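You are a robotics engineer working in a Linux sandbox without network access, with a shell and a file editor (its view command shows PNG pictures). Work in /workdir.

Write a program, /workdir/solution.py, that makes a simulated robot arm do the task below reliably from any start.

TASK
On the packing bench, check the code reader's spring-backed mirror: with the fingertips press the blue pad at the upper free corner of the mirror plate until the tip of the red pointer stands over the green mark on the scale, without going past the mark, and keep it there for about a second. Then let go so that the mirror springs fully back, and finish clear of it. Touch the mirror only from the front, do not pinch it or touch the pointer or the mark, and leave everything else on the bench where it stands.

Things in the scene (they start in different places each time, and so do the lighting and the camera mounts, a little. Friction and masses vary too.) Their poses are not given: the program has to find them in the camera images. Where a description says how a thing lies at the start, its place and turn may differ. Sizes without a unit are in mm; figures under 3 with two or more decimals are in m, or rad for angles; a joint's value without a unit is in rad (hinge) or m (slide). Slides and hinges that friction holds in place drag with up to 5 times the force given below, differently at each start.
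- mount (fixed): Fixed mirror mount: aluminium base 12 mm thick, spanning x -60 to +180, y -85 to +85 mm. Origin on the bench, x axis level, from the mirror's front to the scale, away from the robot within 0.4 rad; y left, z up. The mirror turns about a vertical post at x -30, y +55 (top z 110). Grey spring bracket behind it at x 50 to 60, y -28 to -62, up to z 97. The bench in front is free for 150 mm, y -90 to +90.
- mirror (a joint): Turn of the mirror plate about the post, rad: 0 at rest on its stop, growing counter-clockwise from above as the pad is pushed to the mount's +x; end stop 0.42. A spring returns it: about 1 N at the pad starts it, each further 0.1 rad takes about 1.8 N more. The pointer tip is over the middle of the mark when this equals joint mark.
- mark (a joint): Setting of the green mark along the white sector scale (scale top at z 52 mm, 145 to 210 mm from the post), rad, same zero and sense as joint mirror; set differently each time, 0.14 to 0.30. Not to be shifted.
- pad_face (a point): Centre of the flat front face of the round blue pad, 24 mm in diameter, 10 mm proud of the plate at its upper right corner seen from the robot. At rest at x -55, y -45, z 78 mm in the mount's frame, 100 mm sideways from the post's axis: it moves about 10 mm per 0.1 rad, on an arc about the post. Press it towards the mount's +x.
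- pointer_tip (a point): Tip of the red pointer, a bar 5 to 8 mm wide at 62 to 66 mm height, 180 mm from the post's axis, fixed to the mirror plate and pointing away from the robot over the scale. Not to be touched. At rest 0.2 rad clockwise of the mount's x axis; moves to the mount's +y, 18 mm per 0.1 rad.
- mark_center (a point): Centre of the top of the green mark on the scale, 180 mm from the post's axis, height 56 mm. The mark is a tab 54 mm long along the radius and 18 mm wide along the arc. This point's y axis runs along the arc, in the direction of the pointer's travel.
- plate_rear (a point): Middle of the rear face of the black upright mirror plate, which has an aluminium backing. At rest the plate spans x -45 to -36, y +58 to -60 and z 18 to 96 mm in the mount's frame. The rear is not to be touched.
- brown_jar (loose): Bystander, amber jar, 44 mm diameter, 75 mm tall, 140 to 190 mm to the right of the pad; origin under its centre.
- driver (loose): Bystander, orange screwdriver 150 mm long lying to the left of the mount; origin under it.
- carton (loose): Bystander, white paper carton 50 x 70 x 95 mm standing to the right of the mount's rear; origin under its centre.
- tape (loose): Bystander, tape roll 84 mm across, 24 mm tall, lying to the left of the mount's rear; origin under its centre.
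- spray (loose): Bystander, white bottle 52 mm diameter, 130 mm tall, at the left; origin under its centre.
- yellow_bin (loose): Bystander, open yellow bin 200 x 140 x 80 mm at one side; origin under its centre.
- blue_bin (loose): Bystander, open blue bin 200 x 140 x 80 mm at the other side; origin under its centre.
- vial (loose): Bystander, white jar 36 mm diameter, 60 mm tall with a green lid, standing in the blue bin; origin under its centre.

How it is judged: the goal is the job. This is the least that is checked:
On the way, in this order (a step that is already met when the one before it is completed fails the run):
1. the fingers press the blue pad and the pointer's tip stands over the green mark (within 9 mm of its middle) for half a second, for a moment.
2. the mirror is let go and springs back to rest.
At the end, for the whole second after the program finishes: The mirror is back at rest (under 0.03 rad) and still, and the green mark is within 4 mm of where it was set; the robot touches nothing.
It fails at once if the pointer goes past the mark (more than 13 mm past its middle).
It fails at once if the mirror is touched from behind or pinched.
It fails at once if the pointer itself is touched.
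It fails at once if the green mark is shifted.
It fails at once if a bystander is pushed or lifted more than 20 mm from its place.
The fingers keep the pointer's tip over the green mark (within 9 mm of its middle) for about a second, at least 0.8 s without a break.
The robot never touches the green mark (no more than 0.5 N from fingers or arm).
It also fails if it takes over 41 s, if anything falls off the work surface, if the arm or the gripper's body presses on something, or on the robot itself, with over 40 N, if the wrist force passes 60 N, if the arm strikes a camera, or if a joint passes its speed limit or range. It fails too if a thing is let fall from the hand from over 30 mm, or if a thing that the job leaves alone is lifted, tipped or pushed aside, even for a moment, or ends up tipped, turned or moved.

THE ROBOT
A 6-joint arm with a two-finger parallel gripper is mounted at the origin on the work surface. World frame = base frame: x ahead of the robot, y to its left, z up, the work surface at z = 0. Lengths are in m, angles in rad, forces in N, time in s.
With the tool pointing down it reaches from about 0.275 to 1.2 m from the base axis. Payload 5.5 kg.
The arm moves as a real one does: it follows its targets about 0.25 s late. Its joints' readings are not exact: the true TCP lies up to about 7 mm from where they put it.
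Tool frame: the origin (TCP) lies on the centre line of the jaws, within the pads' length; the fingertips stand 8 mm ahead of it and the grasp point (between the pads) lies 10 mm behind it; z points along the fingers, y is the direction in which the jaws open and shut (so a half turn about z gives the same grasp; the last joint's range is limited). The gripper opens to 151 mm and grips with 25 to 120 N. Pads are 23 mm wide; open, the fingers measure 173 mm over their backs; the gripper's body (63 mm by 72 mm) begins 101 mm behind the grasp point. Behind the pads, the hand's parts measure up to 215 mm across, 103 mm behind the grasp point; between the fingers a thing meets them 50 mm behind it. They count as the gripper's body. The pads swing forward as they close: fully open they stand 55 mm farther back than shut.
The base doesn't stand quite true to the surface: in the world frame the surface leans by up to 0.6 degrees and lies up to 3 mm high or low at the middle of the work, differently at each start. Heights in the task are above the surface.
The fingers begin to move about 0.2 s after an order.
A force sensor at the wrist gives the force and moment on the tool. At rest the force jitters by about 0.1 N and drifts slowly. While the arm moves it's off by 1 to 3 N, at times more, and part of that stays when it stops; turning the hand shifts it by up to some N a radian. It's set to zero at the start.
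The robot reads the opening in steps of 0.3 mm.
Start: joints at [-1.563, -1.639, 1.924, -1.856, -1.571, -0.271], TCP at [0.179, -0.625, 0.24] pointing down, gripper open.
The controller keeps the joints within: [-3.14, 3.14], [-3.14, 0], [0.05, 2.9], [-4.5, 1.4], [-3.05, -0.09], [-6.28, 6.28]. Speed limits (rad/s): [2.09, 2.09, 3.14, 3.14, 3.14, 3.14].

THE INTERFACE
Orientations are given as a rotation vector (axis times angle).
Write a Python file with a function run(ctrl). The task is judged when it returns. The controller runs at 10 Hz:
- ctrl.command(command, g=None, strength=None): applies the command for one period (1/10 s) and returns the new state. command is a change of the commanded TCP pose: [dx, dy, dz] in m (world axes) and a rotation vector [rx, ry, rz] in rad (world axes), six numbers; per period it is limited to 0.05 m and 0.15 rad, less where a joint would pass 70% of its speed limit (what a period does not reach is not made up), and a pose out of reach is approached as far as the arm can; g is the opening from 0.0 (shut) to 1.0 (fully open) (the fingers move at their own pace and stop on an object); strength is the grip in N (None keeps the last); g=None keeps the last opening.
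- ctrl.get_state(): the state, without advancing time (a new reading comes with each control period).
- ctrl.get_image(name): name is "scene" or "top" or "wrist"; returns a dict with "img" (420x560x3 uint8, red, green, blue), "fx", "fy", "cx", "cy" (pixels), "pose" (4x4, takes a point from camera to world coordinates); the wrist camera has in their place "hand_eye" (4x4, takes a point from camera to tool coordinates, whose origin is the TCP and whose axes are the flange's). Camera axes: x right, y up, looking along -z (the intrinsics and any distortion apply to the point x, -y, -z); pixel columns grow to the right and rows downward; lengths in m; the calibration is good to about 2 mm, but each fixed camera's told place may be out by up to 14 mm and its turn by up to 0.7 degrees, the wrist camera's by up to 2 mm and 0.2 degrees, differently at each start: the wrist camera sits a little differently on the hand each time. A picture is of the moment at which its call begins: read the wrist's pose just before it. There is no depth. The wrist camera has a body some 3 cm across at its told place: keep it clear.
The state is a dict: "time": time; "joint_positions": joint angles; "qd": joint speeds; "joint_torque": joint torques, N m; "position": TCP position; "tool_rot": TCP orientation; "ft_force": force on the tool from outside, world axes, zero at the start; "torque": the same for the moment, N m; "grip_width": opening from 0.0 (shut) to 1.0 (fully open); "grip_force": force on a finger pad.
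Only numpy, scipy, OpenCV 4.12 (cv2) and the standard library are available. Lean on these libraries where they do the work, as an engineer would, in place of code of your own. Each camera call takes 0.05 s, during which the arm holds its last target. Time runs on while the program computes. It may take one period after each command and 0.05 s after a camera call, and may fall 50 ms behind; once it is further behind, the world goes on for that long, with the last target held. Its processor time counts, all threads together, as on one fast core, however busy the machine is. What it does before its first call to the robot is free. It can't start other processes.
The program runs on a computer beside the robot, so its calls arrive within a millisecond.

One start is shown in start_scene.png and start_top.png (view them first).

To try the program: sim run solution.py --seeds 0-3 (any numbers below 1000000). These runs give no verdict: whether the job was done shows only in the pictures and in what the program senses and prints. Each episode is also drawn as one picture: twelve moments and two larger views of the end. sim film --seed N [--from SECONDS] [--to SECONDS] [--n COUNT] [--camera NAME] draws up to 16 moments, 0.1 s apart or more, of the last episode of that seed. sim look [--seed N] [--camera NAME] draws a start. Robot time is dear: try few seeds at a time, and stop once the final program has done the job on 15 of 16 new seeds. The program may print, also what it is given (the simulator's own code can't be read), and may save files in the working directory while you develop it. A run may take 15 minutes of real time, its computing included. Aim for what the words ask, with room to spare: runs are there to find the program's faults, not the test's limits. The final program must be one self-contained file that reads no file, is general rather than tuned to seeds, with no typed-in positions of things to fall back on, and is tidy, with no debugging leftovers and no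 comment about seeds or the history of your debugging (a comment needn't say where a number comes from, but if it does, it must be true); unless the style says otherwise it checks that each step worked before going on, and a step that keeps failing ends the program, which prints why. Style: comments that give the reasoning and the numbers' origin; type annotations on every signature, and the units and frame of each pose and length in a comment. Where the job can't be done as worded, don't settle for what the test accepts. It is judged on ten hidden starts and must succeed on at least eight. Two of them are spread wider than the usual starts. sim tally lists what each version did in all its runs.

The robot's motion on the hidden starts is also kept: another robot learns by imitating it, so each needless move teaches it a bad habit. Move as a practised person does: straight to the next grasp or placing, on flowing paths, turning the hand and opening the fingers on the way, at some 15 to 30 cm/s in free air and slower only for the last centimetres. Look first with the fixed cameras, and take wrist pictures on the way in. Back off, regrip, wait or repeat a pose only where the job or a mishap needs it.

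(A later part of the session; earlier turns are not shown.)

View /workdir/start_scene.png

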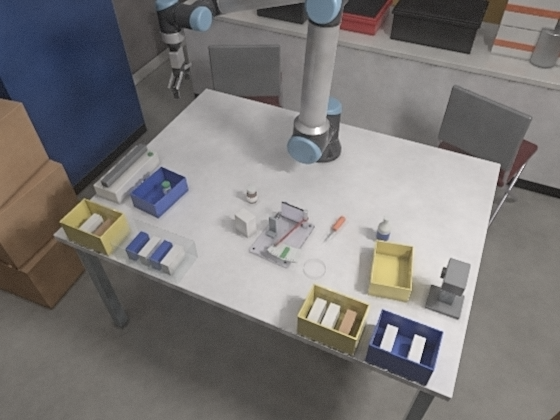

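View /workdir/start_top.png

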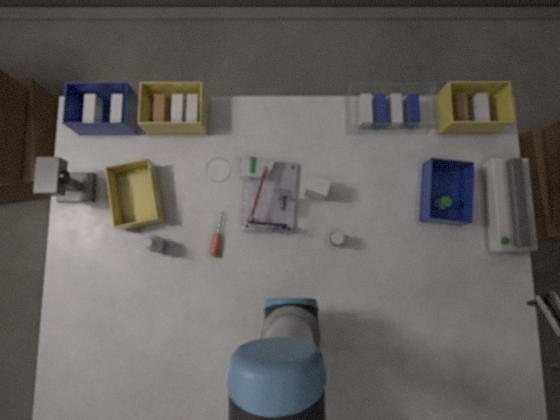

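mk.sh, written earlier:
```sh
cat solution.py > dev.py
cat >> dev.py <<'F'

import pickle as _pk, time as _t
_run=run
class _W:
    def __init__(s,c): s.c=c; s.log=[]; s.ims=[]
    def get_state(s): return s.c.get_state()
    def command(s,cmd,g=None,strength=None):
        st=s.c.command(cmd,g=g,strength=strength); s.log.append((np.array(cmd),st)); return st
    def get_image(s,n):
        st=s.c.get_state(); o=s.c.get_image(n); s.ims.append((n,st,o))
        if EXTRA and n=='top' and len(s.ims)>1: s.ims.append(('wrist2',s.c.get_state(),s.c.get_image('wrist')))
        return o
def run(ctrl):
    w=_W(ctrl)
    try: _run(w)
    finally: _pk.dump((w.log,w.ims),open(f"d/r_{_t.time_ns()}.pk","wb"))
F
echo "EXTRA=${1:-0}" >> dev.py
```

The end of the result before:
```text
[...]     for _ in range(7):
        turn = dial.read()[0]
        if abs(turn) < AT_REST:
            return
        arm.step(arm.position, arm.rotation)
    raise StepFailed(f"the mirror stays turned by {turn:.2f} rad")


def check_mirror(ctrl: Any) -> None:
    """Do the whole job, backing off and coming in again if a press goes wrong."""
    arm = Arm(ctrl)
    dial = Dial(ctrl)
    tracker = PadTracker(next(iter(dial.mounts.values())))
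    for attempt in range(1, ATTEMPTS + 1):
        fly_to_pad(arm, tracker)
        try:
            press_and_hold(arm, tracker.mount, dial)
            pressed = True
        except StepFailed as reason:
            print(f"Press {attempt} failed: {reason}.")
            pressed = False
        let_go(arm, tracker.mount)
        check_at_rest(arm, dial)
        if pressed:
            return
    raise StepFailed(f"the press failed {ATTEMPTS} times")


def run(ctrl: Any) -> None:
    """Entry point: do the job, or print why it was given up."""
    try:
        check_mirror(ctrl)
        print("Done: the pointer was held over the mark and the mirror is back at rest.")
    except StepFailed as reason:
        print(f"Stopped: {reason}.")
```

```bash
cd /workdir; cp solution.py fault.py; cat >> fault.py <<'E'

_fv=fixed_view
def fixed_view(ctrl,name):
    v=_fv(ctrl,name)
    if name=="top": v.image[:]=128
    return v
_fl=fly_to_pad; _n=[]
def fly_to_pad(arm,tr):
    if _n: tr.mount=_n[0]
    _fl(arm,tr)
    if not _n:
        _n.append(tr.mount); tr.mount=replace(tr.mount,post=tr.mount.post+[0,0,.018])
E
sim run fault.py --seeds 5
```

```text
seed 5: ran (8.25 s)
  peaks (forces smoothed over 0.04 s; joint_speed as a share of its limit): {'wrist_N': 4.06, 'joint_speed': 0.2}
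  printed:
    Held the pointer at 0.154 rad; the mark is at 0.155 rad.
    Done: the pointer was held over the mark and the mirror is back at rest.
seed 5 drawn, picture: /workdir/pics/film_14_5.png
1 run
```

```bash
cd /workdir; sed -i 's/\[0,0,.018\]/[0,0,.028]/' fault.py; sim run fault.py --seeds 5
```

```text
seed 5: ran (11.2 s)
  peaks (forces smoothed over 0.04 s; joint_speed as a share of its limit): {'wrist_N': 4.24, 'joint_speed': 0.2}
  printed:
    Press 1 failed: the pointer does not follow the fingers.
    Held the pointer at 0.154 rad; the mark is at 0.155 rad.
    Done: the pointer was held over the mark and the mirror is back at rest.
seed 5 drawn, picture: /workdir/pics/film_15_5.png
1 run
```

```bash
cd /workdir; sim run solution.py --seeds 2000-2007 | tee r1.txt | grep -v -e drawn -e printed
```

```text
seed 2000: ran (8.85 s)
  peaks (forces smoothed over 0.04 s; joint_speed as a share of its limit): {'wrist_N': 6.23, 'joint_speed': 0.23}
    Held the pointer at 0.254 rad; the mark is at 0.257 rad.
    Done: the pointer was held over the mark and the mirror is back at rest.
seed 2001: ran (8.1 s)
  peaks (forces smoothed over 0.04 s; joint_speed as a share of its limit): {'wrist_N': 5.58, 'joint_speed': 0.26}
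    Held the pointer at 0.220 rad; the mark is at 0.217 rad.
    Done: the pointer was held over the mark and the mirror is back at rest.
seed 2002: ran (9.45 s)
  peaks (forces smoothed over 0.04 s; joint_speed as a share of its limit): {'wrist_N': 6.66, 'joint_speed': 0.27}
    Held the pointer at 0.256 rad; the mark is at 0.256 rad.
    Done: the pointer was held over the mark and the mirror is back at rest.
seed 2003: ran (9.1 s)
  peaks (forces smoothed over 0.04 s; joint_speed as a share of its limit): {'wrist_N': 7.45, 'joint_speed': 0.21}
    Held the pointer at 0.304 rad; the mark is at 0.307 rad.
    Done: the pointer was held over the mark and the mirror is back at rest.
seed 2004: ran (8.5 s)
  peaks (forces smoothed over 0.04 s; joint_speed as a share of its limit): {'wrist_N': 5.87, 'joint_speed': 0.2}
    Held the pointer at 0.231 rad; the mark is at 0.236 rad.
    Done: the pointer was held over the mark and the mirror is back at rest.
seed 2005: ran (8.5 s)
  peaks (forces smoothed over 0.04 s; joint_speed as a share of its limit): {'wrist_N': 4.38, 'joint_speed': 0.21}
    Held the pointer at 0.138 rad; the mark is at 0.141 rad.
    Done: the pointer was held over the mark and the mirror is back at rest.
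seed 2006: ran (8.95 s)
  peaks (forces smoothed over 0.04 s; joint_speed as a share of its limit): {'wrist_N': 5.27, 'joint_speed': 0.24}
    Held the pointer at 0.197 rad; the mark is at 0.195 rad.
    Done: the pointer was held over the mark and the mirror is back at rest.
seed 2007: ran (8.05 s)
  peaks (forces smoothed over 0.04 s; joint_speed as a share of its limit): {'wrist_N': 5.29, 'joint_speed': 0.2}
    Held the pointer at 0.188 rad; the mark is at 0.190 rad.
    Done: the pointer was held over the mark and the mirror is back at rest.
8 run
```

```bash
cd /workdir; sim run solution.py --seeds 2008-2015 | tee r2.txt | grep -v -e drawn -e printed; sim tally; sim film --seed 2003 --from 4.9 --to 7.9 --n 16 --camera top
```

```text
seed 2008: ran (8.3 s)
  peaks (forces smoothed over 0.04 s; joint_speed as a share of its limit): {'wrist_N': 4.49, 'joint_speed': 0.23}
    Held the pointer at 0.184 rad; the mark is at 0.187 rad.
    Done: the pointer was held over the mark and the mirror is back at rest.
seed 2009: ran (8.35 s)
  peaks (forces smoothed over 0.04 s; joint_speed as a share of its limit): {'wrist_N': 4.48, 'joint_speed': 0.21}
    Held the pointer at 0.194 rad; the mark is at 0.196 rad.
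    Done: the pointer was held over the mark and the mirror is back at rest.
seed 2010: ran (8.55 s)
  peaks (forces smoothed over 0.04 s; joint_speed as a share of its limit): {'wrist_N': 7.02, 'joint_speed': 0.24}
    Held the pointer at 0.296 rad; the mark is at 0.287 rad.
    Done: the pointer was held over the mark and the mirror is back at rest.
seed 2011: ran (8.25 s)
  peaks (forces smoothed over 0.04 s; joint_speed as a share of its limit): {'wrist_N': 5.59, 'joint_speed': 0.21}
    Held the pointer at 0.239 rad; the mark is at 0.244 rad.
    Done: the pointer was held over the mark and the mirror is back at rest.
seed 2012: ran (8.1 s)
  peaks (forces smoothed over 0.04 s; joint_speed as a share of its limit): {'wrist_N': 6.47, 'joint_speed': 0.23}
    Held the pointer at 0.282 rad; the mark is at 0.282 rad.
    Done: the pointer was held over the mark and the mirror is back at rest.
seed 2013: ran (8.45 s)
  peaks (forces smoothed over 0.04 s; joint_speed as a share of its limit): {'wrist_N': 7.12, 'joint_speed': 0.24}
    Held the pointer at 0.267 rad; the mark is at 0.271 rad.
    Done: the pointer was held over the mark and the mirror is back at rest.
seed 2014: ran (9.05 s)
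  peaks (forces smoothed over 0.04 s; joint_speed as a share of its limit): {'wrist_N': 6.83, 'joint_speed': 0.25}
    Held the pointer at 0.272 rad; the mark is at 0.274 rad.
    Done: the pointer was held over the mark and the mirror is back at rest.
seed 2015: ran (7.65 s)
  peaks (forces smoothed over 0.04 s; joint_speed as a share of its limit): {'wrist_N': 4.46, 'joint_speed': 0.29}
    Held the pointer at 0.168 rad; the mark is at 0.169 rad.
    Done: the pointer was held over the mark and the mirror is back at rest.
8 run
version 1, p0.py: 6 runs, on seeds 0-5; peak wrist force 0 N, highest fall 0 mm, largest shift of a thing to be left alone 0 mm
version 2, dev.py: 1 runs, on seeds 0; peak wrist force 6 N, highest fall 0 mm, largest shift of a thing to be left alone 0 mm
version 3, probe.py: 1 runs, on seeds 0; peak wrist force 3 N, highest fall 0 mm, largest shift of a thing to be left alone 0 mm
version 4, dev.py: 4 runs, on seeds 1-4; peak wrist force 6 N, highest fall 0 mm, largest shift of a thing to be left alone 0 mm
version 5, fault.py: 1 runs, on seeds 5; peak wrist force 64 N, highest fall 0 mm, largest shift of a thing to be left alone 0 mm
version 6, fault.py: 1 runs, on seeds 5; peak wrist force 4 N, highest fall 0 mm, largest shift of a thing to be left alone 0 mm
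version 7, fault.py: 1 runs, on seeds 5; peak wrist force 4 N, highest fall 0 mm, largest shift of a thing to be left alone 0 mm
version 8, solution.py as it stands: 16 runs, on seeds 2000-2015; peak wrist force 8 N, highest fall 0 mm, largest shift of a thing to be left alone 0 mm
picture: /workdir/pics/part_1_2003.png
```

```bash
cd /workdir; cat > m.py <<'E'
import re,subprocess,cv2,numpy as np
T=[]
for s,t in re.findall(r'seed (\d+): ran \(([\d.]+)',open('r1.txt').read()+open('r2.txt').read()):
    t=float(t)-2.75
    p=subprocess.run(f'sim film --seed {s} --from {t:.1f} --to {t+.1:.1f} --n 1 --camera top',shell=True,capture_output=True,text=True).stdout.split()[-1]
    im=cv2.imread(p); h,w=im.shape[:2]
    if not T: print(im.shape)
    T.append(im)
import pickle;pickle.dump(T,open('d/T.pk','wb'))
cv2.imwrite('v.png',np.vstack([np.hstack([cv2.resize(i[int(h*.22):int(h*.66),int(w*.31):int(w*.72)],(440,354),interpolation=cv2.INTER_CUBIC) for i in T[k:k+4]]) for k in range(0,16,4)]))
E
python m.py
```

View /workdir/pics/part_1_2003.png

View /workdir/v.png

```text
(450, 1200, 3)
```

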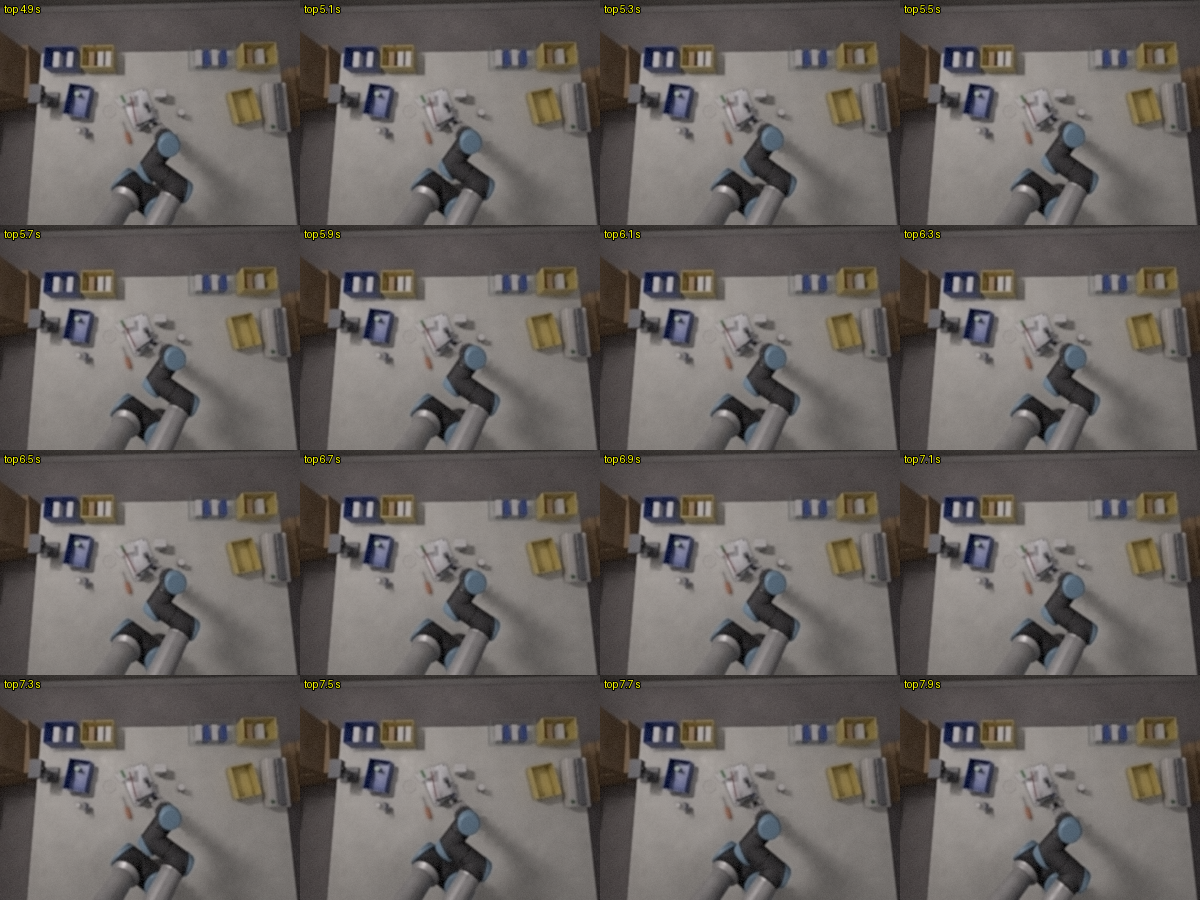

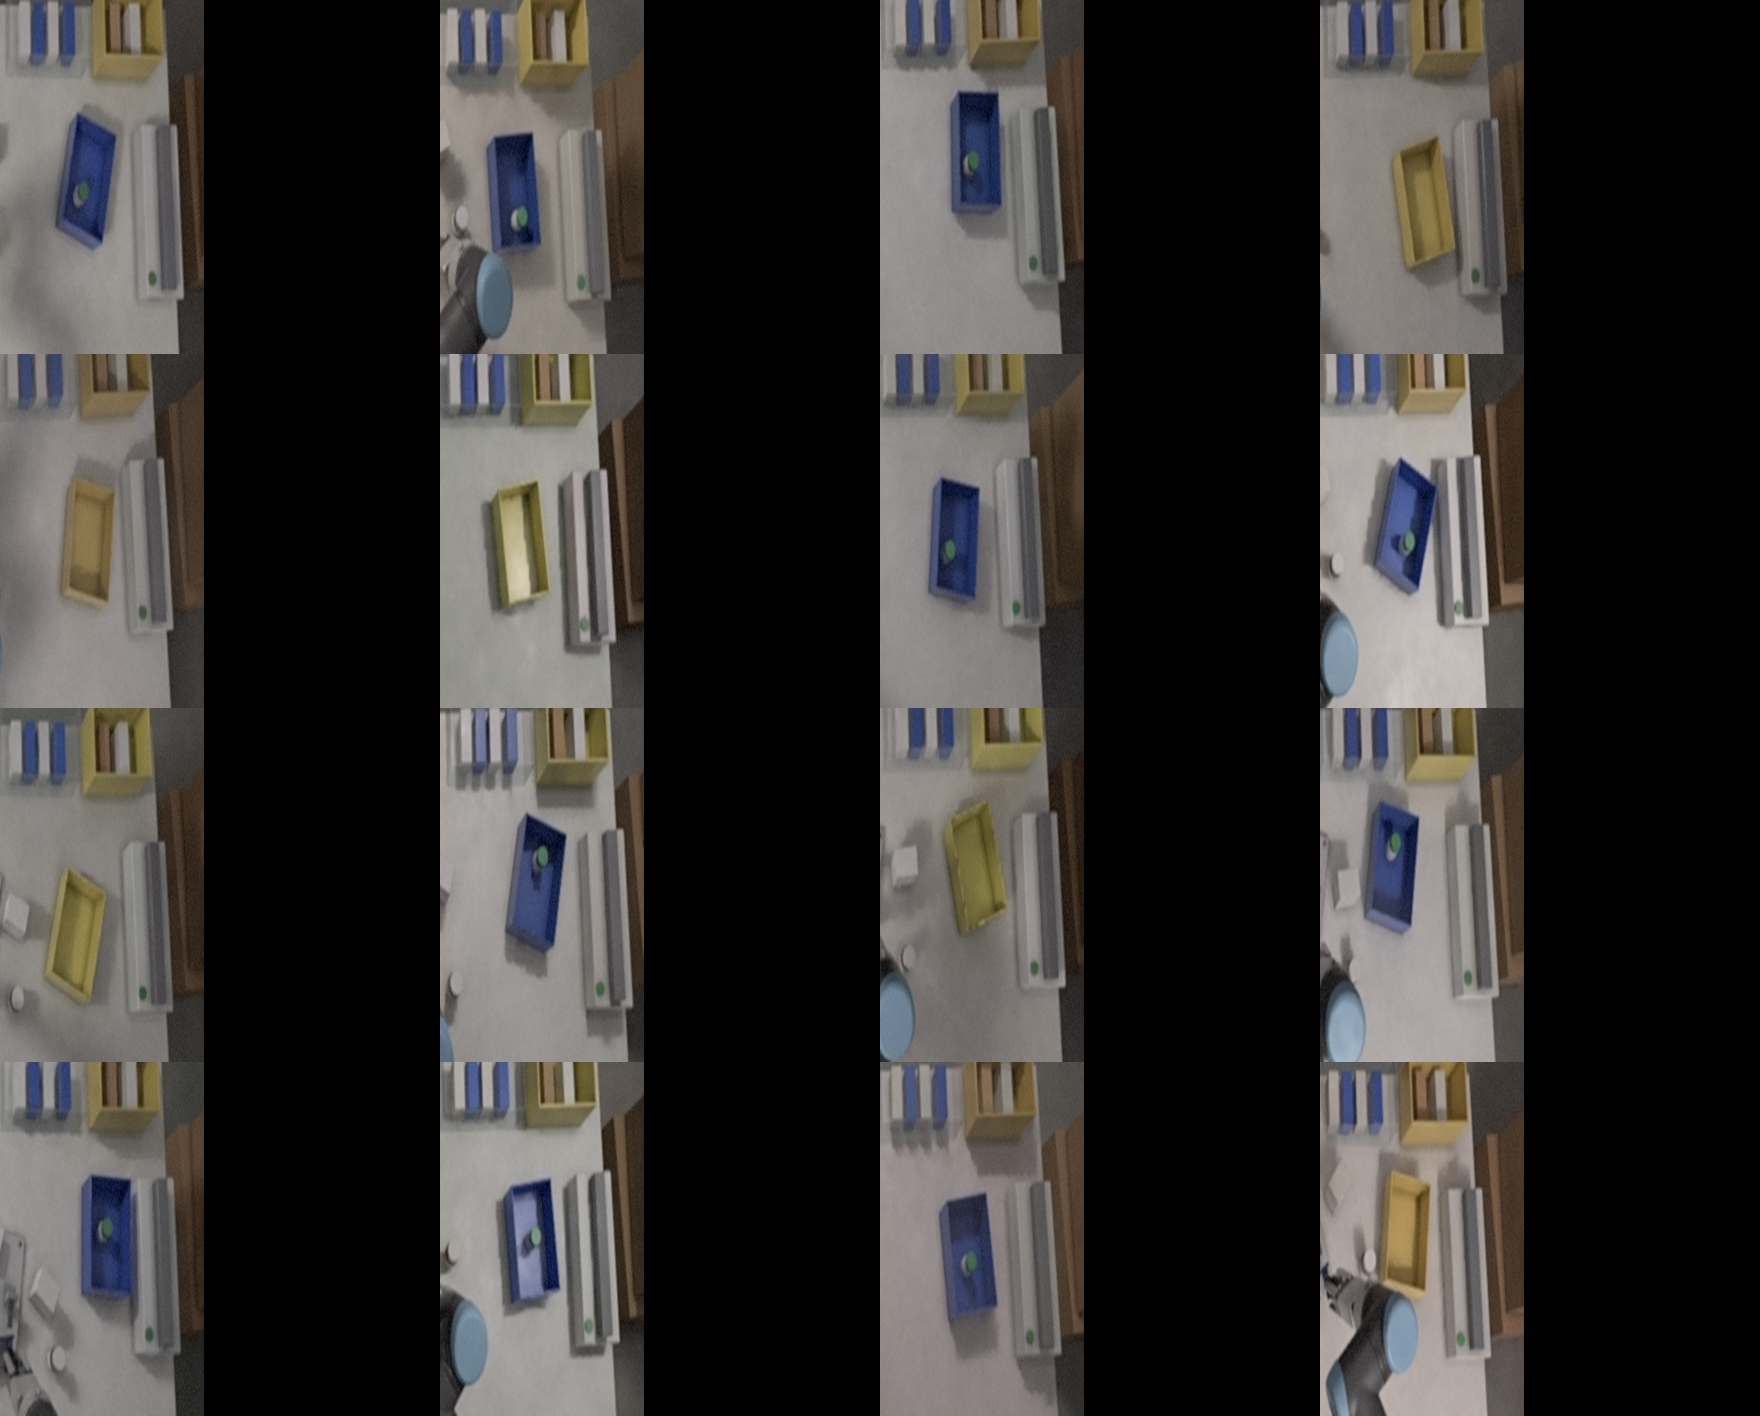

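```bash
cd /workdir; python - <<'E'
import pickle,cv2,numpy as np
T=pickle.load(open('d/T.pk','rb'))
cv2.imwrite('v.png',np.vstack([np.hstack([cv2.resize(i[130:280,220:410],(456,360),interpolation=cv2.INTER_CUBIC) for i in T[k:k+4]]) for k in range(0,16,4)]))
E
```

View /workdir/v.png

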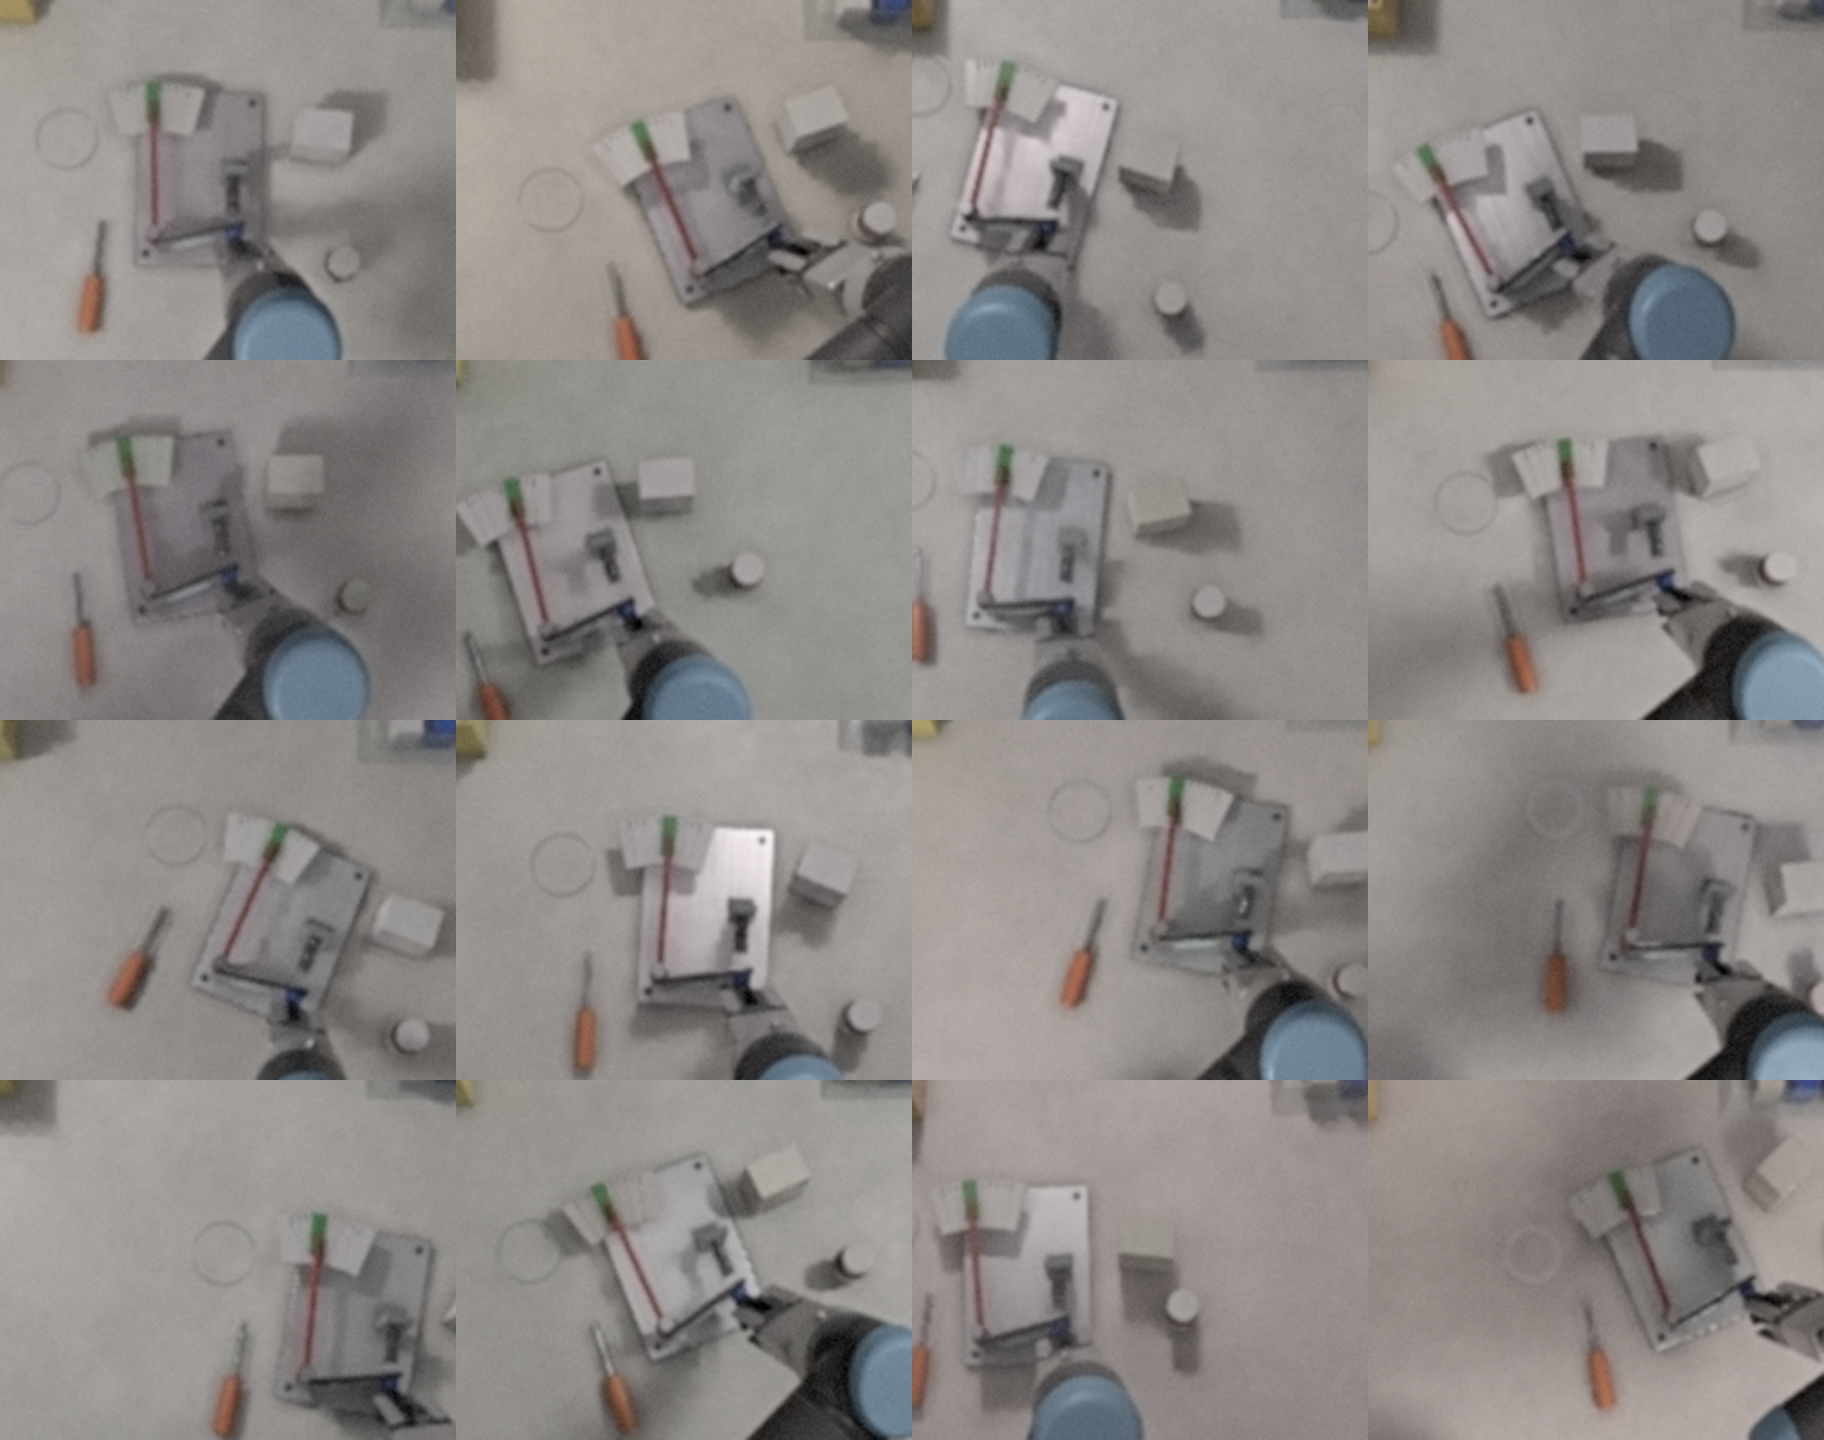

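```bash
cd /workdir; rm -rf d L __pycache__ an.py dev.py f.py fault.py ik.py kin.py m.py mk.sh p0.py probe.py r1.txt r2.txt t[1-5].py v.png v.py v2.py w.py z.py; ls; sim tally | tail -1
```

```text
pics
solution.py
start_scene.png
start_top.png
version 8, solution.py as it stands: 16 runs, on seeds 2000-2015; peak wrist force 8 N, highest fall 0 mm, largest shift of a thing to be left alone 0 mm
```

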